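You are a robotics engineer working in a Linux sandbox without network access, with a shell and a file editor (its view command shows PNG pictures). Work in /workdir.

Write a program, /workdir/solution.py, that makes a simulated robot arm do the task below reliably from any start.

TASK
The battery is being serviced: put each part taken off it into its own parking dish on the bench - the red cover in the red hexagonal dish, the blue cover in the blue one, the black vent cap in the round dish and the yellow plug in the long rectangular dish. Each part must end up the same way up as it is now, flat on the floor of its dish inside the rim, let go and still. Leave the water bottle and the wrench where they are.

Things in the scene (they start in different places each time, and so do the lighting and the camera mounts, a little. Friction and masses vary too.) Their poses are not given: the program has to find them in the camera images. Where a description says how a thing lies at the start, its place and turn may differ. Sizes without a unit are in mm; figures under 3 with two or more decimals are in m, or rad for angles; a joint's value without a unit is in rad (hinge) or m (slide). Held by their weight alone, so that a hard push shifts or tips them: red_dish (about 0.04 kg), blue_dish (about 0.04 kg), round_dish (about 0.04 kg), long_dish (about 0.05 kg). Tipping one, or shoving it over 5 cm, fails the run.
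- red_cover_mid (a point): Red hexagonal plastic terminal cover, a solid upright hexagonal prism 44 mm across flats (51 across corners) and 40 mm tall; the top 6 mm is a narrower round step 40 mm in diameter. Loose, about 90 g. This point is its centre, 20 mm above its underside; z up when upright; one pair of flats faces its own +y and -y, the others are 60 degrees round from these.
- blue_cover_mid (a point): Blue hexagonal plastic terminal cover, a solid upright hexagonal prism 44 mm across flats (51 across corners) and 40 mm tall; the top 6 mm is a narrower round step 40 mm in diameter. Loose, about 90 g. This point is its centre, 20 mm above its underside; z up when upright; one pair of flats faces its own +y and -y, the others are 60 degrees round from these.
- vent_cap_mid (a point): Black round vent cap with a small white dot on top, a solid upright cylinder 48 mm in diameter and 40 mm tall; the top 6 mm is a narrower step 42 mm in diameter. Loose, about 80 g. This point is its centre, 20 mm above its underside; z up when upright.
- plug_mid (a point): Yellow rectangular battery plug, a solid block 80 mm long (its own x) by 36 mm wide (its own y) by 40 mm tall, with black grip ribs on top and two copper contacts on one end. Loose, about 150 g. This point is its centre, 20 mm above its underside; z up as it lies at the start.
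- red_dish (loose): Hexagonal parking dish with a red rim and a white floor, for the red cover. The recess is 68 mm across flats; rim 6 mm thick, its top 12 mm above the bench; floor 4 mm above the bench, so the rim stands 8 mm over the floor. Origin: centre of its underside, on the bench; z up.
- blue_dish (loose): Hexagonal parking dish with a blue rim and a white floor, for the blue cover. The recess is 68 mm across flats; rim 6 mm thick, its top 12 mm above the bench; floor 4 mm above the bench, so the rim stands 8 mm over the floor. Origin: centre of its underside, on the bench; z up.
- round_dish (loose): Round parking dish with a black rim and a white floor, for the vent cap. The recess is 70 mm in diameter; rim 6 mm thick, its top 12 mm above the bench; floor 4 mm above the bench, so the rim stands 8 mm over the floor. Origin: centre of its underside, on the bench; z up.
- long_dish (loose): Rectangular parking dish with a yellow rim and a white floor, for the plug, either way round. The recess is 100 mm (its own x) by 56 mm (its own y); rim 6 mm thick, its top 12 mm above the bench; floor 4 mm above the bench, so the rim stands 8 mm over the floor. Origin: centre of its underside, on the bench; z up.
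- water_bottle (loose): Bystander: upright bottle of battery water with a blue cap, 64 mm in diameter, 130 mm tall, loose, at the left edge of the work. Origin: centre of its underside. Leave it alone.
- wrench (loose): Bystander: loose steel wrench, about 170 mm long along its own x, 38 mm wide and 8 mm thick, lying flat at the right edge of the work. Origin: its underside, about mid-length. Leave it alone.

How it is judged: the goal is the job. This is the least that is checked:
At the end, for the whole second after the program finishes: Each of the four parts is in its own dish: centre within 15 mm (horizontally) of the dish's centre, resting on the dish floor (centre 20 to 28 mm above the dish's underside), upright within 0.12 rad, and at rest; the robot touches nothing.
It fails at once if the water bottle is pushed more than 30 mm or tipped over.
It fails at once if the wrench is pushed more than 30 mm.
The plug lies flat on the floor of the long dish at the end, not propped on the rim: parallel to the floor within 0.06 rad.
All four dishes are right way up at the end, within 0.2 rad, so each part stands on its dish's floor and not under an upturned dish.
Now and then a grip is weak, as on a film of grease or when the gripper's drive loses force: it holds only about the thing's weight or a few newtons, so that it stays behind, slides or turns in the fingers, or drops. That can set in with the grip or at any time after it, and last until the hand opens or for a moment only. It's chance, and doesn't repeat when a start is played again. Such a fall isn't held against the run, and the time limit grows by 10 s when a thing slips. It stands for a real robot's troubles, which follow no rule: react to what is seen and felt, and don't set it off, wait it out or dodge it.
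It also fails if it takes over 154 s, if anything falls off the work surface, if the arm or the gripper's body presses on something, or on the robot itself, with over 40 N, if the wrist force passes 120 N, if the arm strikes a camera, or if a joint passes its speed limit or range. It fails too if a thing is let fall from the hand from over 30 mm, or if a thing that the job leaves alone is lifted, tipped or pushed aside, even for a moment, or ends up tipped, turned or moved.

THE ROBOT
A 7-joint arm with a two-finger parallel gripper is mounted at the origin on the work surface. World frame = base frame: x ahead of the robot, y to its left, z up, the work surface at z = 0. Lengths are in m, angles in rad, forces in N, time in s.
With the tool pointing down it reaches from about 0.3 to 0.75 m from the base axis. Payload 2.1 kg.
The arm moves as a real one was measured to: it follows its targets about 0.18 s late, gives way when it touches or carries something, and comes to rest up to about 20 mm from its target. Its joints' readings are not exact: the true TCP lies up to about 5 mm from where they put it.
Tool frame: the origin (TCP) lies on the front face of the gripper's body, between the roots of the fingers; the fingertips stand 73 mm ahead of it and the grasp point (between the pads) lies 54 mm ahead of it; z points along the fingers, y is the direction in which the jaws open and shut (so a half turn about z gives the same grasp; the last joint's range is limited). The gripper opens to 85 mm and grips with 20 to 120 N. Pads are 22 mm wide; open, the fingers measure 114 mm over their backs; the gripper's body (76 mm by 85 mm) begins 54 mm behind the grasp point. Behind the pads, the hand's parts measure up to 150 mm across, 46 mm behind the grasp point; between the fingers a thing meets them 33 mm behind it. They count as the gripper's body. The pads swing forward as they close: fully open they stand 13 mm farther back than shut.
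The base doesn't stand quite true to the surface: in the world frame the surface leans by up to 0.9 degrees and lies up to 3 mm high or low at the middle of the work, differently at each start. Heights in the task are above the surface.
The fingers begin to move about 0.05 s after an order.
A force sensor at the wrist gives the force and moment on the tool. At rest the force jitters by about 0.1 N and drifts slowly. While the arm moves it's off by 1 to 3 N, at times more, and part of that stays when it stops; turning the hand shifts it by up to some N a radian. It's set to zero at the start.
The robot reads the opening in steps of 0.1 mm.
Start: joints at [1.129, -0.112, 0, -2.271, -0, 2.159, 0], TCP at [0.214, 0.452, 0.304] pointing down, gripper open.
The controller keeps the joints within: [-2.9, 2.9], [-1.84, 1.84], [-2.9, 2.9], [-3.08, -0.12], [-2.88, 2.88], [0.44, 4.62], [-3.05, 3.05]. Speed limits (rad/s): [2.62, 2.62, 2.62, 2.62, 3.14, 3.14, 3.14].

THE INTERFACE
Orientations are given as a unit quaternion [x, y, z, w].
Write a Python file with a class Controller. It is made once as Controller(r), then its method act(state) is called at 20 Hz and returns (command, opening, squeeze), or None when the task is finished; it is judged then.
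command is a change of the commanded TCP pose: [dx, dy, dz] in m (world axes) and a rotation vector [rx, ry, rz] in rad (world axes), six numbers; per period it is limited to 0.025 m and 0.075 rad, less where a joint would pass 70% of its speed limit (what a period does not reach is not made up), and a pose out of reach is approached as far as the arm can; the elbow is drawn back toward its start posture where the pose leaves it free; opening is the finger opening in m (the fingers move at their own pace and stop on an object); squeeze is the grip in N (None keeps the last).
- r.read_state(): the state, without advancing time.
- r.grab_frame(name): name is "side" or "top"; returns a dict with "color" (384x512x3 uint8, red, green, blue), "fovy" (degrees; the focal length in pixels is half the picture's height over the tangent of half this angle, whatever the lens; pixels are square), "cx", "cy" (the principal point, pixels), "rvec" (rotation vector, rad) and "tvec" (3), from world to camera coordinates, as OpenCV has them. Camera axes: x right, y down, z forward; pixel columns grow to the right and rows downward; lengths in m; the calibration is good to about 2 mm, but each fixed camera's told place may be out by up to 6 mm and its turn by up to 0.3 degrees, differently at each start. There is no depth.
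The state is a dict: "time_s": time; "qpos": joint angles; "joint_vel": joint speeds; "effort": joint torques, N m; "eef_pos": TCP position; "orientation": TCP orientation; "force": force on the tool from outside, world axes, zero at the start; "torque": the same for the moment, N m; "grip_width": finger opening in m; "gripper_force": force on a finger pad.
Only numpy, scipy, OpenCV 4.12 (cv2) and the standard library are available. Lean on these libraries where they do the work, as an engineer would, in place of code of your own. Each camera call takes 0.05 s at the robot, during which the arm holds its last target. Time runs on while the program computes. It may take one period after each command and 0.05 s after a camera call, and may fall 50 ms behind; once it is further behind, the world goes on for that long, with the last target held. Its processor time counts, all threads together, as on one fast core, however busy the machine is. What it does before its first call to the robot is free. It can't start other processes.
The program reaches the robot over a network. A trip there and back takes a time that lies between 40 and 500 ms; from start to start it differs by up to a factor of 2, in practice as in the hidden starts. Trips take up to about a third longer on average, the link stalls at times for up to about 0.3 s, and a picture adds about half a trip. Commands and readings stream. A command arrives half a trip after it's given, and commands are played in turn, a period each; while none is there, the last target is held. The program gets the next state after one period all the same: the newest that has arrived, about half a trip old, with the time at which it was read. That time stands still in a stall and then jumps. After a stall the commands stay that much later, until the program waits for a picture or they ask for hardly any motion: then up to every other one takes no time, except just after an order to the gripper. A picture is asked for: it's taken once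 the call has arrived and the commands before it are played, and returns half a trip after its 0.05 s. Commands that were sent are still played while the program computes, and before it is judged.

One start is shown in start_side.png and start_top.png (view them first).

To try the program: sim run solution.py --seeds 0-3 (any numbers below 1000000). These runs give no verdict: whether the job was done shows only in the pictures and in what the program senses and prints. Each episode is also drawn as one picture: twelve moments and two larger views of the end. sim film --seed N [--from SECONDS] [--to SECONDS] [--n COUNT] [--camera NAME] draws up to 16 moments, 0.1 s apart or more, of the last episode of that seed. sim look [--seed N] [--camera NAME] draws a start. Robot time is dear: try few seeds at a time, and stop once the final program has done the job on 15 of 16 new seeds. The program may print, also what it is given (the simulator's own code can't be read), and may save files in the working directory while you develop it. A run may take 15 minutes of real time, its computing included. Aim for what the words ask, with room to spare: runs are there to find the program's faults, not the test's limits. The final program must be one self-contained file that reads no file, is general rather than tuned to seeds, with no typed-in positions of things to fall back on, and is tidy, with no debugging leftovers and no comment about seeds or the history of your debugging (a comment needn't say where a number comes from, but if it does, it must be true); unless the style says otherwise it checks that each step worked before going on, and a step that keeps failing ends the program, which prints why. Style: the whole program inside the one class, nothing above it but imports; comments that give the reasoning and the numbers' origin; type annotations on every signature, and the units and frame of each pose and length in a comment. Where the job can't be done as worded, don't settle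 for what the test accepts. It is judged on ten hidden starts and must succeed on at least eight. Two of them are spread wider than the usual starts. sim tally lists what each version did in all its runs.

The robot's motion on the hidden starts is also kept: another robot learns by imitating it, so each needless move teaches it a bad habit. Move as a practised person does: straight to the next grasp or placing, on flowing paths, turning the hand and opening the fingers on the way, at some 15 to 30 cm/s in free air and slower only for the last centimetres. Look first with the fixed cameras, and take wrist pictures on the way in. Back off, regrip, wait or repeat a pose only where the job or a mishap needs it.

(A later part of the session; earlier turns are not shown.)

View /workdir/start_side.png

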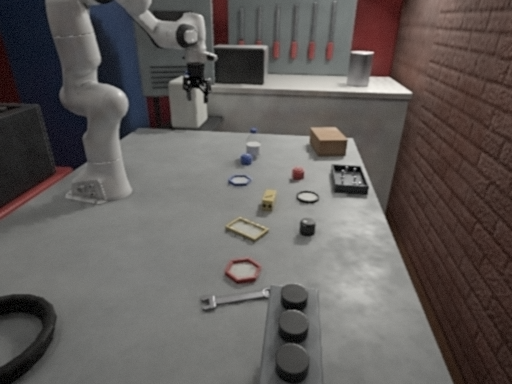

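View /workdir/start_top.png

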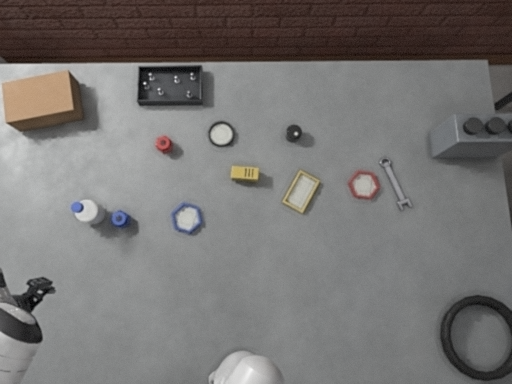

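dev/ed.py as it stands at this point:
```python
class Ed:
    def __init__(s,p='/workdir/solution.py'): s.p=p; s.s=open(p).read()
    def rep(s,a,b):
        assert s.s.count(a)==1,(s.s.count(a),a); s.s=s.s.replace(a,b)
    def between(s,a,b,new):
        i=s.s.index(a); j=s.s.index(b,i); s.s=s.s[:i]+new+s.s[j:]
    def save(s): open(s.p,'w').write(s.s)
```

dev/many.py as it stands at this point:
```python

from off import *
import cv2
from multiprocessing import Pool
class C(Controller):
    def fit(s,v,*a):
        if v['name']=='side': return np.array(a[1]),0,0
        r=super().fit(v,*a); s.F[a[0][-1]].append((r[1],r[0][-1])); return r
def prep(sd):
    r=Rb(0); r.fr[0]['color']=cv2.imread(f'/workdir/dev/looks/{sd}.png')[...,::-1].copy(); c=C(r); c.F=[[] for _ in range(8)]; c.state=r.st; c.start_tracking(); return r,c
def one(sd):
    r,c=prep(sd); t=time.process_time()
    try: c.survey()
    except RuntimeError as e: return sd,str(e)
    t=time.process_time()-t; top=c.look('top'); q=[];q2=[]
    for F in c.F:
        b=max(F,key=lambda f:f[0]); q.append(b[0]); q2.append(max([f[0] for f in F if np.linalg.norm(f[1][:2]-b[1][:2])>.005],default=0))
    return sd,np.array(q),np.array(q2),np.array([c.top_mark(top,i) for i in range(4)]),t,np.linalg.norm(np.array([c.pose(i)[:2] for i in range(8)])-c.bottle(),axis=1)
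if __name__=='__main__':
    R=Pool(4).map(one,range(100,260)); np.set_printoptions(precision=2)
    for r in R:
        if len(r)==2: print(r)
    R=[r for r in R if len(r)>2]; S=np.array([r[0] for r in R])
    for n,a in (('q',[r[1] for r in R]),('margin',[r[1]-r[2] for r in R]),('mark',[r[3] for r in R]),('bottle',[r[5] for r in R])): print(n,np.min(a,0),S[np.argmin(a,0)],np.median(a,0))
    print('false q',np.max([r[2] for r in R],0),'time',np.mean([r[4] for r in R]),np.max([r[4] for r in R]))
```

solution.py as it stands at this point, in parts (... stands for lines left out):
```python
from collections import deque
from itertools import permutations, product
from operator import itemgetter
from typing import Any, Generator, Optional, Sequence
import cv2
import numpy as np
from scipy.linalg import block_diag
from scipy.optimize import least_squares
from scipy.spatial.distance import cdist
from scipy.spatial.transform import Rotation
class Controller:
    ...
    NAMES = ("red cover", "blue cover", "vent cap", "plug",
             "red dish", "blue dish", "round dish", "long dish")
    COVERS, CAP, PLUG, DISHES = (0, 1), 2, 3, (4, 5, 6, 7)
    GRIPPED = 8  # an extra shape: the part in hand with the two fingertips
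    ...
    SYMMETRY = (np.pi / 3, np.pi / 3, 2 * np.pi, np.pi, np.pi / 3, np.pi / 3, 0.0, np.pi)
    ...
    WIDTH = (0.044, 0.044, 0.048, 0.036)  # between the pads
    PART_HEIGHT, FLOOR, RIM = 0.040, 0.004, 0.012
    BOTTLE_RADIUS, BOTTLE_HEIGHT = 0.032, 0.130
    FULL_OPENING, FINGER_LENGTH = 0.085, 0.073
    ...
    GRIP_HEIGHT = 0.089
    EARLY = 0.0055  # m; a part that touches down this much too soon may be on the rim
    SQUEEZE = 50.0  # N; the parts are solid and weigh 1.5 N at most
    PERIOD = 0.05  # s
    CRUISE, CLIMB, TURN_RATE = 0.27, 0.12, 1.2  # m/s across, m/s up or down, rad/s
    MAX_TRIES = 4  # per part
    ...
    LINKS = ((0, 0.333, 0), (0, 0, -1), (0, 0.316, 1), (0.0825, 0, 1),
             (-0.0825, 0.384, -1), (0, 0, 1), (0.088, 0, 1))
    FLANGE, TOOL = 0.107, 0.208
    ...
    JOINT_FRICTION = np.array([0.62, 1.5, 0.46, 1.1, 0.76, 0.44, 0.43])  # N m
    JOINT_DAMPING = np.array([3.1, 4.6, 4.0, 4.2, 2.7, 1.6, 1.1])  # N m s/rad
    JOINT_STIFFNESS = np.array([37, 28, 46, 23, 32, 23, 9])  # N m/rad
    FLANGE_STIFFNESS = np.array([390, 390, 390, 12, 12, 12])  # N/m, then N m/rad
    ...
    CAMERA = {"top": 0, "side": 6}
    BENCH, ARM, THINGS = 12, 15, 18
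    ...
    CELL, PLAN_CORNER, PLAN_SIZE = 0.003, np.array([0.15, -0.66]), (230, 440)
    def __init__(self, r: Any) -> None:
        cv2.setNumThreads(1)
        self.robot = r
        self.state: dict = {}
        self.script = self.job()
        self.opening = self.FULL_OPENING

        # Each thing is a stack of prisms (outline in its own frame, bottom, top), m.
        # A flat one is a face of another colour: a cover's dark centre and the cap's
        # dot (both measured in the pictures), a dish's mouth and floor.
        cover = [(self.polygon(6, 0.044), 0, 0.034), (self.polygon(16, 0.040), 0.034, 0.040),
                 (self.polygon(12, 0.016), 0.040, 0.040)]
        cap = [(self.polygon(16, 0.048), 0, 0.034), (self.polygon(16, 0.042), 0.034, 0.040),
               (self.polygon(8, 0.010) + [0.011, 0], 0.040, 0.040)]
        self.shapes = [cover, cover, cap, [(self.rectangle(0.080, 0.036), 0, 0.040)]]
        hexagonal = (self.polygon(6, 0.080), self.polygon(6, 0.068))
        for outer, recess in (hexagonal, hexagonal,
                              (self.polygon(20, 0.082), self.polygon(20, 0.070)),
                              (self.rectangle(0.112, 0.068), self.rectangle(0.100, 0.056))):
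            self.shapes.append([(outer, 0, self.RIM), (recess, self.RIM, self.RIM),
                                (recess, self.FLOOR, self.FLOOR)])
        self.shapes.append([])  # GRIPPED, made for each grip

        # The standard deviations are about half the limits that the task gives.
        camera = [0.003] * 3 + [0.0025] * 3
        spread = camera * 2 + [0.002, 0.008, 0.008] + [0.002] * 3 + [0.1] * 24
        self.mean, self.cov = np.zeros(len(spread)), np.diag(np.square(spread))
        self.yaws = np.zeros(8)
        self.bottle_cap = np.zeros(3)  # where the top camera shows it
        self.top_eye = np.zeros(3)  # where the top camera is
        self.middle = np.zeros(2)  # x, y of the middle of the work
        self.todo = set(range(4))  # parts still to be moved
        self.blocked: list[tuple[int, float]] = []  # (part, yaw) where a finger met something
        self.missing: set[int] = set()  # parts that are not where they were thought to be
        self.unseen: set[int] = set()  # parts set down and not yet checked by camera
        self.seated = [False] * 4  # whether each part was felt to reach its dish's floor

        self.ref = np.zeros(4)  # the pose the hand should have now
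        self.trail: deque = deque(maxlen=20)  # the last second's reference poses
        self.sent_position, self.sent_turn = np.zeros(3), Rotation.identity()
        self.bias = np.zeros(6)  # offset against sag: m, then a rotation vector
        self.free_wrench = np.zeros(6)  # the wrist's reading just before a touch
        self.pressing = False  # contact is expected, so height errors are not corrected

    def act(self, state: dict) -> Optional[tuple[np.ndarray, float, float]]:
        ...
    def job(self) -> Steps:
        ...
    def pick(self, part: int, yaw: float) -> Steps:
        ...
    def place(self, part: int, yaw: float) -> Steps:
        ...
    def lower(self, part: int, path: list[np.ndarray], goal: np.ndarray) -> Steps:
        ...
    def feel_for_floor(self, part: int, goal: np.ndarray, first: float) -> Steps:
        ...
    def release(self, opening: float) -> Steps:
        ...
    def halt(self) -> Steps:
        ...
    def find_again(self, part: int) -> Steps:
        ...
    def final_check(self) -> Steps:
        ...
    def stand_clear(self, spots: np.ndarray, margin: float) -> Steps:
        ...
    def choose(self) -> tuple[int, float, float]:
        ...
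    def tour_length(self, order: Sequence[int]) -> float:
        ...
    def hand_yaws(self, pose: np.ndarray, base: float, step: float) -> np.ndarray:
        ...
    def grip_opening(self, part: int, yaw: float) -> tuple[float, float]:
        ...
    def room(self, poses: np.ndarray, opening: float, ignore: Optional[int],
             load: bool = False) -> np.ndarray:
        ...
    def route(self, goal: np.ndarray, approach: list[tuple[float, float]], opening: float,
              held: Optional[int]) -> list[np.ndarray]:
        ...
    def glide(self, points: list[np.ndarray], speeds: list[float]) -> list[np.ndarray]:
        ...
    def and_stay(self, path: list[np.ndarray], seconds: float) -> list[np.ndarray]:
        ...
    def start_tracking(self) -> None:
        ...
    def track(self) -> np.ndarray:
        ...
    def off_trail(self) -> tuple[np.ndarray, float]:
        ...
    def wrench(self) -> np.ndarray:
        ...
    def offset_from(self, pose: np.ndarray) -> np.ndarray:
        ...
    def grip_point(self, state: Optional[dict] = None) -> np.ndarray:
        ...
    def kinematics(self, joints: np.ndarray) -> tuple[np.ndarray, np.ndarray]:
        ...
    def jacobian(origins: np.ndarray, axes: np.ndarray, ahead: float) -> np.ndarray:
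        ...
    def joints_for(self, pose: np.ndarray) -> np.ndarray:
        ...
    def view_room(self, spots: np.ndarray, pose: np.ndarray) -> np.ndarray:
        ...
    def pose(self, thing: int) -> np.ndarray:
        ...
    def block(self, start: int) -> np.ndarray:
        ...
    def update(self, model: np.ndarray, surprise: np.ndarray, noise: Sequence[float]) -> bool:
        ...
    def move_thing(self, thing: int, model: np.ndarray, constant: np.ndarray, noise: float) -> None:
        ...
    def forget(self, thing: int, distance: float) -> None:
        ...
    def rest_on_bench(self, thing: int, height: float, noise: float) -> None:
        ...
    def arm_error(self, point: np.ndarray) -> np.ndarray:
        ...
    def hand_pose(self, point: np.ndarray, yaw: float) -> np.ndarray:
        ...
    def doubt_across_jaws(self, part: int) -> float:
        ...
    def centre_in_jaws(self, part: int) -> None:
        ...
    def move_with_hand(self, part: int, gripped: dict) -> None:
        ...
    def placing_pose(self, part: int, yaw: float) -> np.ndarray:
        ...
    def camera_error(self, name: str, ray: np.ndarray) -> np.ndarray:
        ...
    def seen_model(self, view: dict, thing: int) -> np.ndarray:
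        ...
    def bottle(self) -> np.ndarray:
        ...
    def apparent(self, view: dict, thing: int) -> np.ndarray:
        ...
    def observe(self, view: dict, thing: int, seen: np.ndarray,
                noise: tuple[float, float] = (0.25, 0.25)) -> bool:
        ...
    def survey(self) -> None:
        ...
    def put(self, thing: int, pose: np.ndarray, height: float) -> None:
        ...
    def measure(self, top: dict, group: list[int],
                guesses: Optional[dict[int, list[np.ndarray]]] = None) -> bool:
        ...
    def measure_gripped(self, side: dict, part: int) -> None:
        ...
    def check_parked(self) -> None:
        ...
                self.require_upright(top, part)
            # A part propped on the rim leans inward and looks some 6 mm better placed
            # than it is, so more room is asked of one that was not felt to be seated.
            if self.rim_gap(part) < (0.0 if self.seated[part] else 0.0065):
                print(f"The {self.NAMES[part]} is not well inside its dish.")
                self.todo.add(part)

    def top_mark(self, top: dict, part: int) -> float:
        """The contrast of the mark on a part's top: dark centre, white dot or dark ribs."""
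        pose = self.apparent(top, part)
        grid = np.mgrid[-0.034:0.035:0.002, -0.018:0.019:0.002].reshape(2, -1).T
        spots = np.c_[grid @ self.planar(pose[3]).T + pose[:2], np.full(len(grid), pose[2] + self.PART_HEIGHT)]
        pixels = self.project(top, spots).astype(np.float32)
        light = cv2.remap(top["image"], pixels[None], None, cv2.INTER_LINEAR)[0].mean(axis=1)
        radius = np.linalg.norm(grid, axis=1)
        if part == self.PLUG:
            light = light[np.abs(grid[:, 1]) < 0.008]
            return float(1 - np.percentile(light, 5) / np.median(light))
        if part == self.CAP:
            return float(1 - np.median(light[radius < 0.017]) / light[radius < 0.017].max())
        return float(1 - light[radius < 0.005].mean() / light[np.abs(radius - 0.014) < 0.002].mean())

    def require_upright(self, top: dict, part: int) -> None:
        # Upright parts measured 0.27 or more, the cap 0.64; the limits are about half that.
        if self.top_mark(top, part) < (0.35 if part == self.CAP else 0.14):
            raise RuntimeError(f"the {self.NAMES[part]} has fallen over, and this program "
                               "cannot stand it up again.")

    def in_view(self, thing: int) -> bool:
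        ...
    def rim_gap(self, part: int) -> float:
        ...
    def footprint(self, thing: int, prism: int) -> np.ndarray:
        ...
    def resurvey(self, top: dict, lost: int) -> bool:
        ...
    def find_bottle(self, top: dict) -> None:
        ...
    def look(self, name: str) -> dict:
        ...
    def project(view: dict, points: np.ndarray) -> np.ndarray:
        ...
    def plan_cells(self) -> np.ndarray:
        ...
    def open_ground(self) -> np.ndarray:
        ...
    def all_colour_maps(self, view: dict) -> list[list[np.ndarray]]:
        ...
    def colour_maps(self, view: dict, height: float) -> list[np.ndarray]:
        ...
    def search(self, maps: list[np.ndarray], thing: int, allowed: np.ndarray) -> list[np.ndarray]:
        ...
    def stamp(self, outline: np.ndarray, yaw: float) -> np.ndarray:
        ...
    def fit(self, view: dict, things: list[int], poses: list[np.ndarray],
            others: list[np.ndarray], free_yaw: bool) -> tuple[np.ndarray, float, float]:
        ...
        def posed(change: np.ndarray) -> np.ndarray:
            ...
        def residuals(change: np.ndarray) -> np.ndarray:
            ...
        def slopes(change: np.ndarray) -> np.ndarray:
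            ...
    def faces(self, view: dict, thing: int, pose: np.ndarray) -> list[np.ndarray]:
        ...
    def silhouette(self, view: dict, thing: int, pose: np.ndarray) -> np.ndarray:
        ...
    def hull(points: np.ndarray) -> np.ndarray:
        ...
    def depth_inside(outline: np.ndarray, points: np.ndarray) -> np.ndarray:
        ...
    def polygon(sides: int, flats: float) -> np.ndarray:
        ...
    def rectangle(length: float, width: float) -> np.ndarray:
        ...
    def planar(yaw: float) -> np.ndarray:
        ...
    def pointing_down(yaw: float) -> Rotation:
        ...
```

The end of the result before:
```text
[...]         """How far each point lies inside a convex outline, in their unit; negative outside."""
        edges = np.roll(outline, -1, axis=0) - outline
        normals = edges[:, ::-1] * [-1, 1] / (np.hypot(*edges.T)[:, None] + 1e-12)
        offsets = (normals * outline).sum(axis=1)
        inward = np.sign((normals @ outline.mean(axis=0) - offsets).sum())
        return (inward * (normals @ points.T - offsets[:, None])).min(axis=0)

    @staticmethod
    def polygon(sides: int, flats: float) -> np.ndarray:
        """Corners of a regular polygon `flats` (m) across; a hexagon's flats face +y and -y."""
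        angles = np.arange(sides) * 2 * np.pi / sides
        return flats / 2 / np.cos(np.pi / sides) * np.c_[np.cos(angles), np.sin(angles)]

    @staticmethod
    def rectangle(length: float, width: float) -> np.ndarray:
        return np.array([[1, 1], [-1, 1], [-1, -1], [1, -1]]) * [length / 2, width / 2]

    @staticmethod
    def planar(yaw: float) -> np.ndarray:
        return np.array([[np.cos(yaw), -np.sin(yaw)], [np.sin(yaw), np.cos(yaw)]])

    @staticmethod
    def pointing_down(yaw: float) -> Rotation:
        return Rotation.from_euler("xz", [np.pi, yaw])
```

```bash
cd /workdir/dev; cat > e20.py <<'E'
from ed import Ed
e=Ed()
e.rep("self.polygon(8, 0.010) + [0.011, 0]","self.polygon(8, 0.010) + [0.010, 0]")
e.rep('''    def top_mark(self, top: dict, part: int) -> float:
        """The contrast of the mark on a part's top: dark centre, white dot or dark ribs."""
        pose = self.apparent(top, part)
''','''    def top_mark(self, top: dict, part: int, pose: np.ndarray) -> float:
        """The contrast of the mark on a part's top: dark centre, white dot or dark ribs."""
''')
e.rep("if self.top_mark(top, part) <","if self.top_mark(top, part, self.apparent(top, part)) <")
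e.save()
E
python3 e20.py
cat > many2.py <<'E'
from many import *
def one(sd):
    r,c=prep(sd); c.survey(); top=c.look('top'); out=[]
    for i,F in enumerate(c.F):
        b=max(F,key=lambda f:f[0])
        G=[f for f in F if np.linalg.norm(f[1][:2]-b[1][:2])>.005 and f[0]>b[0]-.2]
        if G:
            m=lambda f: '%.2f/%.2f@%s'%(f[0],c.top_mark(top,i,f[1]) if i<4 else 0,(f[1][:2]*1e3).astype(int))
            out.append(f'{sd} {i} best {m(b)} | '+' '.join(map(m,G)))
    return out
if __name__=='__main__':
    for o in Pool(4).map(one,range(100,260)):
        for l in o: print(l)
E
OMP_NUM_THREADS=1 python3 many2.py
```

```text
100 1 best 0.89/0.32@[ 626 -182] | 0.86/-0.07@[492 496]
100 2 best 0.74/0.62@[440 304] | 0.59/0.69@[439 286]
102 1 best 0.89/0.36@[721   3] | 0.85/-0.09@[575 456]
102 2 best 0.76/0.66@[515  14] | 0.60/0.68@[512  -1] 0.60/0.65@[499  12]
102 3 best 0.81/0.29@[704 154] | 0.65/0.48@[695 145]
103 1 best 0.88/0.33@[591 105] | 0.83/-0.10@[477 488]
104 1 best 0.91/0.51@[534 -97] | 0.85/-0.09@[623 434]
105 1 best 0.89/0.35@[545  31] | 0.84/-0.11@[572 441]
105 2 best 0.77/0.71@[ 526 -334] | 0.68/0.66@[ 514 -321]
106 1 best 0.90/0.26@[693 121] | 0.82/-0.12@[604 478]
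107 1 best 0.87/0.33@[ 541 -325] | 0.86/-0.05@[655 442]
107 2 best 0.86/0.72@[430 203] | 0.67/0.74@[259 551]
108 1 best 0.90/0.38@[ 551 -250] | 0.84/-0.15@[632 464]
108 2 best 0.69/0.67@[593 171] | 0.58/0.71@[590 158]
109 1 best 0.88/0.36@[ 555 -204] | 0.84/-0.11@[421 455]
110 1 best 0.90/0.39@[ 537 -333] | 0.85/-0.12@[517 425]
111 1 best 0.88/0.36@[ 465 -113] | 0.82/-0.04@[525 419]
112 1 best 0.88/0.38@[673  72] | 0.84/-0.07@[500 448]
112 2 best 0.78/0.74@[551 -46] | 0.59/0.66@[537 -39]
113 1 best 0.88/0.33@[672 -70] | 0.84/-0.09@[584 456]
113 2 best 0.77/0.71@[481  39] | 0.61/0.65@[253 538]
114 1 best 0.89/0.37@[627  -5] | 0.83/-0.14@[600 465]
115 1 best 0.91/0.39@[551 201] | 0.83/-0.07@[573 516]
116 1 best 0.88/0.09@[581 350] | 0.84/-0.13@[598 503]
117 1 best 0.87/0.39@[ 399 -324] | 0.83/-0.08@[609 432]
118 1 best 0.88/0.31@[565 298] | 0.82/-0.11@[579 479]
119 1 best 0.90/0.40@[397 -85] | 0.85/-0.07@[539 444]
120 1 best 0.88/0.35@[ 673 -188] | 0.85/-0.13@[493 417]
121 1 best 0.86/0.34@[407  54] | 0.85/-0.07@[637 458]
121 3 best 0.84/0.32@[ 480 -391] | 0.79/0.33@[ 484 -397]
122 1 best 0.89/0.34@[527 312] | 0.86/-0.08@[624 503]
123 1 best 0.90/0.37@[344 209] | 0.82/-0.12@[559 412]
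125 1 best 0.88/0.24@[ 662 -161] | 0.81/-0.15@[525 468]
126 1 best 0.90/0.34@[ 544 -156] | 0.85/-0.06@[579 455]
127 1 best 0.89/0.31@[ 606 -241] | 0.84/-0.11@[628 435]
127 2 best 0.78/0.70@[ 528 -110] | 0.58/0.69@[ 509 -112]
128 1 best 0.88/0.40@[633 114] | 0.85/-0.05@[565 454]
129 1 best 0.89/0.32@[577 241] | 0.84/-0.05@[625 424]
130 1 best 0.87/0.36@[ 414 -242] | 0.83/-0.11@[514 435]
130 2 best 0.76/0.75@[ 545 -228] | 0.65/0.69@[ 530 -222]
131 1 best 0.86/0.38@[ 564 -243] | 0.81/-0.13@[593 481]
133 1 best 0.89/0.34@[422 188] | 0.85/-0.07@[575 474]
134 1 best 0.90/0.38@[419  13] | 0.84/-0.15@[583 515]
135 1 best 0.88/0.36@[ 624 -241] | 0.83/-0.07@[473 457]
135 2 best 0.77/0.66@[617 153] | 0.65/0.74@[601 142]
136 1 best 0.89/0.39@[ 594 -325] | 0.86/-0.10@[574 502]
137 2 best 0.75/0.69@[385 116] | 0.61/0.72@[371 102]
138 1 best 0.89/0.28@[507  76] | 0.87/-0.07@[534 468]
139 1 best 0.87/0.35@[610 322] | 0.85/-0.08@[630 466]
139 2 best 0.74/0.66@[ 570 -274] | 0.57/0.66@[ 569 -286]
140 1 best 0.89/0.32@[725  79] | 0.83/-0.15@[490 419]
140 2 best 0.71/0.69@[574 -25] | 0.59/0.70@[564 -32]
141 1 best 0.89/0.29@[500 180] | 0.85/-0.11@[611 438]
142 1 best 0.89/0.26@[577 373] | 0.84/-0.10@[511 494]
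142 2 best 0.74/0.68@[ 428 -344] | 0.63/0.67@[ 424 -328] 0.70/0.68@[ 420 -347]
143 1 best 0.89/0.31@[ 421 -191] | 0.86/-0.05@[643 379]
143 2 best 0.69/0.69@[647 215] | 0.54/0.73@[303 591] 0.50/0.76@[289 601]
144 2 best 0.78/0.65@[649 -46] | 0.61/0.66@[635 -58]
145 1 best 0.90/0.38@[ 660 -195] | 0.74/-0.09@[576 468]
147 1 best 0.87/0.36@[ 454 -285] | 0.81/-0.16@[523 469]
148 1 best 0.91/0.41@[ 463 -136] | 0.83/-0.12@[554 427]
149 1 best 0.90/0.32@[464 242] | 0.82/-0.10@[546 451]
149 2 best 0.77/0.73@[519 -27] | 0.61/0.74@[505 -37]
150 1 best 0.90/0.34@[417 232] | 0.84/-0.12@[504 473]
151 1 best 0.88/0.25@[487 145] | 0.86/-0.05@[530 454]
151 2 best 0.76/0.67@[504 311] | 0.64/0.69@[497 292]
152 1 best 0.89/0.39@[685 221] | 0.85/-0.08@[585 460]
152 2 best 0.74/0.71@[ 689 -167] | 0.70/0.71@[ 670 -161]
153 2 best 0.65/0.52@[511 314] | 0.54/0.05@[286 598]
154 1 best 0.89/0.30@[525 -51] | 0.85/-0.05@[591 448]
154 3 best 0.84/0.33@[699 144] | 0.69/0.08@[ 652 -284]
155 1 best 0.90/0.45@[ 672 -146] | 0.83/-0.17@[564 392]
156 1 best 0.88/0.32@[ 600 -269] | 0.83/-0.11@[538 408]
157 1 best 0.90/0.40@[427 -95] | 0.86/-0.07@[607 480]
159 1 best 0.86/-0.07@[492 465] | 0.80/0.29@[522 326]
160 1 best 0.88/0.35@[357 224] | 0.87/-0.06@[570 449]
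161 1 best 0.87/0.37@[ 515 -276] | 0.85/-0.07@[565 469]
162 1 best 0.90/0.39@[566 -28] | 0.82/-0.18@[623 464]
163 1 best 0.90/0.40@[541 168] | 0.85/-0.09@[488 441]
163 2 best 0.75/0.74@[508 326] | 0.68/0.73@[510 315]
164 1 best 0.90/0.32@[415 301] | 0.81/-0.16@[537 479]
165 1 best 0.90/0.32@[620 -33] | 0.86/-0.06@[604 426]
166 1 best 0.88/0.33@[ 517 -352] | 0.83/-0.13@[516 398]
167 1 best 0.89/0.37@[484 220] | 0.84/-0.07@[580 439]
168 1 best 0.87/0.40@[ 551 -128] | 0.86/-0.05@[603 502]
168 3 best 0.79/0.36@[670 276] | 0.61/0.15@[575 276]
169 1 best 0.88/0.33@[526 -72] | 0.84/-0.09@[594 488]
170 1 best 0.90/0.36@[553  88] | 0.82/-0.14@[576 451]
170 2 best 0.76/0.75@[610 -47] | 0.66/0.73@[596 -57]
171 1 best 0.89/0.27@[621 108] | 0.83/-0.07@[575 431]
173 1 best 0.90/0.35@[ 557 -167] | 0.84/-0.12@[490 445]
174 1 best 0.87/0.31@[678 -38] | 0.84/-0.10@[554 457]
175 1 best 0.90/0.32@[495 -97] | 0.81/-0.15@[524 528]
176 1 best 0.91/0.37@[532 185] | 0.84/-0.12@[521 424]
176 2 best 0.75/0.70@[ 508 -357] | 0.66/0.68@[ 498 -342]
177 1 best 0.84/-0.08@[479 469] | 0.83/0.22@[ 383 -190]
177 2 best 0.74/0.50@[617 325] | 0.56/0.63@[606 314]
178 1 best 0.89/0.39@[621 -25] | 0.83/-0.17@[579 476]
178 2 best 0.75/0.74@[493 -63] | 0.59/0.72@[479 -74]
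179 1 best 0.91/0.33@[364 198] | 0.79/-0.12@[510 462]
180 1 best 0.88/0.36@[620 -66] | 0.85/-0.11@[492 426]
181 1 best 0.88/0.34@[467 157] | 0.83/-0.09@[598 428]
181 2 best 0.73/0.75@[ 495 -152] | 0.58/0.71@[ 482 -162]
182 1 best 0.90/0.36@[615 344] | 0.83/-0.17@[572 443]
182 2 best 0.73/0.72@[720 -11] | 0.57/0.79@[258 542] 0.60/0.73@[707 -25]
183 1 best 0.86/0.26@[ 414 -178] | 0.84/-0.04@[482 453]
183 2 best 0.71/0.71@[519 243] | 0.65/0.72@[518 227]
184 1 best 0.89/0.33@[531  58] | 0.85/-0.10@[541 506]
185 1 best 0.87/0.29@[694 224] | 0.82/-0.06@[652 460]
186 1 best 0.90/0.33@[446 113] | 0.85/-0.08@[613 500]
187 1 best 0.87/0.33@[618 -12] | 0.86/-0.06@[598 481]
188 1 best 0.89/0.40@[ 530 -327] | 0.81/-0.13@[526 457]
189 1 best 0.90/0.39@[ 402 -304] | 0.85/-0.13@[630 472]
189 2 best 0.80/0.75@[ 617 -178] | 0.63/0.75@[ 604 -182]
190 1 best 0.87/0.30@[494 367] | 0.81/-0.07@[622 422]
191 1 best 0.90/0.31@[452 274] | 0.83/-0.11@[539 457]
192 1 best 0.91/0.38@[537 337] | 0.78/-0.14@[626 467]
192 2 best 0.77/0.71@[ 396 -188] | 0.70/0.71@[ 390 -192]
193 1 best 0.88/0.27@[703 -95] | 0.84/-0.12@[493 499]
194 1 best 0.89/0.40@[598 269] | 0.85/-0.09@[603 503]
194 2 best 0.78/0.73@[509 346] | 0.63/0.79@[505 328]
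195 2 best 0.71/0.70@[ 502 -183] | 0.57/0.82@[321 592] 0.54/0.82@[295 614]
196 1 best 0.89/0.28@[387 311] | 0.82/-0.14@[580 492]
196 2 best 0.73/0.69@[ 417 -274] | 0.60/0.64@[ 413 -260]
197 1 best 0.87/0.27@[467 -72] | 0.85/-0.01@[578 446]
198 1 best 0.88/0.35@[ 708 -143] | 0.83/-0.12@[546 510]
199 1 best 0.90/0.24@[620 359] | 0.83/-0.08@[535 463]
201 1 best 0.91/0.36@[424 -33] | 0.86/-0.08@[495 427]
201 2 best 0.72/0.68@[ 407 -239] | 0.57/0.67@[ 410 -253]
202 1 best 0.87/0.35@[ 522 -260] | 0.85/-0.09@[610 491]
202 2 best 0.80/0.68@[ 699 -127] | 0.70/0.70@[ 680 -122]
203 1 best 0.84/-0.09@[533 448] | 0.83/0.40@[556 -30]
203 2 best 0.69/0.71@[ 450 -127] | 0.51/0.64@[ 452 -145]
204 1 best 0.90/0.37@[408 296] | 0.86/-0.09@[567 438]
205 1 best 0.87/0.16@[603 328] | 0.82/-0.09@[526 400]
206 1 best 0.90/0.34@[586 257] | 0.85/-0.09@[512 452]
206 2 best 0.74/0.71@[591 143] | 0.62/0.70@[589 124]
208 1 best 0.88/0.40@[686 164] | 0.84/-0.09@[519 461]
209 1 best 0.90/0.35@[432 -12] | 0.86/-0.08@[501 481]
210 1 best 0.90/0.40@[606 -15] | 0.86/-0.11@[539 450]
211 1 best 0.87/0.36@[ 668 -226] | 0.84/-0.10@[596 461]
211 2 best 0.73/0.71@[715  -5] | 0.61/0.73@[701 -18]
212 1 best 0.85/-0.10@[507 384] | 0.84/0.30@[ 520 -307]
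214 1 best 0.86/0.31@[697 179] | 0.83/-0.06@[474 479]
215 1 best 0.91/0.40@[612  99] | 0.85/-0.12@[459 490]
216 1 best 0.88/0.37@[ 562 -264] | 0.83/-0.12@[586 472]
217 1 best 0.90/0.38@[517 -21] | 0.83/-0.12@[575 481]
218 1 best 0.89/0.38@[501  80] | 0.81/-0.07@[636 481]
218 2 best 0.69/0.73@[ 582 -224] | 0.54/0.68@[ 565 -233]
219 1 best 0.89/0.31@[ 636 -197] | 0.85/-0.09@[627 457]
220 1 best 0.88/0.33@[722  27] | 0.84/-0.15@[540 489]
220 2 best 0.76/0.67@[ 453 -387] | 0.66/0.64@[ 446 -372]
221 1 best 0.90/0.26@[639 -20] | 0.85/-0.11@[560 525]
222 1 best 0.89/0.25@[497 277] | 0.85/-0.09@[613 505]
223 1 best 0.89/0.36@[ 678 -105] | 0.78/-0.09@[553 486]
224 1 best 0.89/0.31@[424 302] | 0.83/-0.09@[594 455]
225 1 best 0.90/0.28@[628 106] | 0.85/-0.12@[579 495]
226 1 best 0.89/0.32@[522 242] | 0.85/-0.11@[552 429]
226 2 best 0.72/0.66@[ 524 -290] | 0.57/0.65@[ 511 -299]
227 1 best 0.88/0.30@[ 619 -345] | 0.85/-0.06@[655 436]
227 2 best 0.77/0.65@[562 296] | 0.70/0.64@[552 280]
228 1 best 0.88/0.26@[668   0] | 0.82/0.02@[524 412]
228 2 best 0.78/0.67@[ 636 -289] | 0.70/0.67@[ 621 -276]
229 1 best 0.87/0.32@[ 523 -367] | 0.83/-0.09@[604 474]
229 2 best 0.64/0.62@[616 356] | 0.63/0.63@[605 354]
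230 1 best 0.89/0.33@[518 -35] | 0.84/-0.09@[469 476]
231 1 best 0.87/0.30@[ 417 -278] | 0.86/-0.06@[499 419]
232 1 best 0.87/0.38@[ 529 -186] | 0.85/-0.09@[606 477]
233 2 best 0.75/0.66@[473 164] | 0.57/0.73@[466 148]
234 1 best 0.89/0.43@[ 409 -294] | 0.79/-0.11@[523 506]
235 1 best 0.88/0.35@[560 210] | 0.84/-0.04@[478 463]
235 2 best 0.75/0.65@[409 106] | 0.57/0.64@[402  92]
236 1 best 0.87/0.33@[ 707 -169] | 0.83/-0.12@[587 494]
236 2 best 0.78/0.73@[417 168] | 0.60/0.76@[405 155]
237 1 best 0.88/0.35@[ 444 -103] | 0.85/-0.07@[667 418]
238 1 best 0.89/0.39@[ 503 -133] | 0.84/-0.10@[613 454]
238 2 best 0.66/0.71@[ 564 -293] | 0.52/0.74@[258 538] 0.55/0.69@[ 555 -309]
239 1 best 0.86/0.34@[ 687 -212] | 0.83/-0.12@[463 504]
240 1 best 0.87/0.31@[463 -28] | 0.85/-0.09@[529 495]
240 2 best 0.66/0.65@[491 340] | 0.59/0.70@[274 567] 0.62/0.65@[495 349]
241 1 best 0.90/0.41@[495  27] | 0.78/-0.19@[626 491]
242 1 best 0.89/0.33@[663 112] | 0.84/-0.10@[624 456]
244 1 best 0.89/0.38@[ 611 -149] | 0.85/-0.11@[531 523]
245 2 best 0.65/0.68@[519 -38] | 0.62/0.66@[518 -26]
247 1 best 0.89/0.42@[615 222] | 0.86/-0.07@[521 479]
248 1 best 0.88/0.32@[ 525 -202] | 0.83/-0.13@[617 467]
249 1 best 0.90/0.33@[655  18] | 0.87/-0.07@[513 408]
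251 1 best 0.88/0.43@[ 650 -305] | 0.84/-0.09@[512 425]
251 2 best 0.77/0.74@[ 473 -347] | 0.68/0.71@[ 466 -335]
252 1 best 0.88/0.38@[571 102] | 0.84/-0.10@[496 502]
253 1 best 0.87/0.31@[635 235] | 0.84/-0.05@[591 450]
254 1 best 0.87/0.27@[672 256] | 0.85/-0.05@[615 406]
254 2 best 0.70/0.68@[574 -46] | 0.53/0.64@[574 -62]
255 1 best 0.89/0.26@[506 348] | 0.81/-0.14@[520 507]
256 1 best 0.90/0.30@[578 311] | 0.80/-0.18@[571 508]
257 1 best 0.87/0.33@[ 527 -169] | 0.82/-0.15@[576 534]
258 1 best 0.87/0.28@[ 611 -282] | 0.84/-0.10@[552 431]
259 1 best 0.89/0.38@[568 -58] | 0.85/-0.16@[483 420]
```

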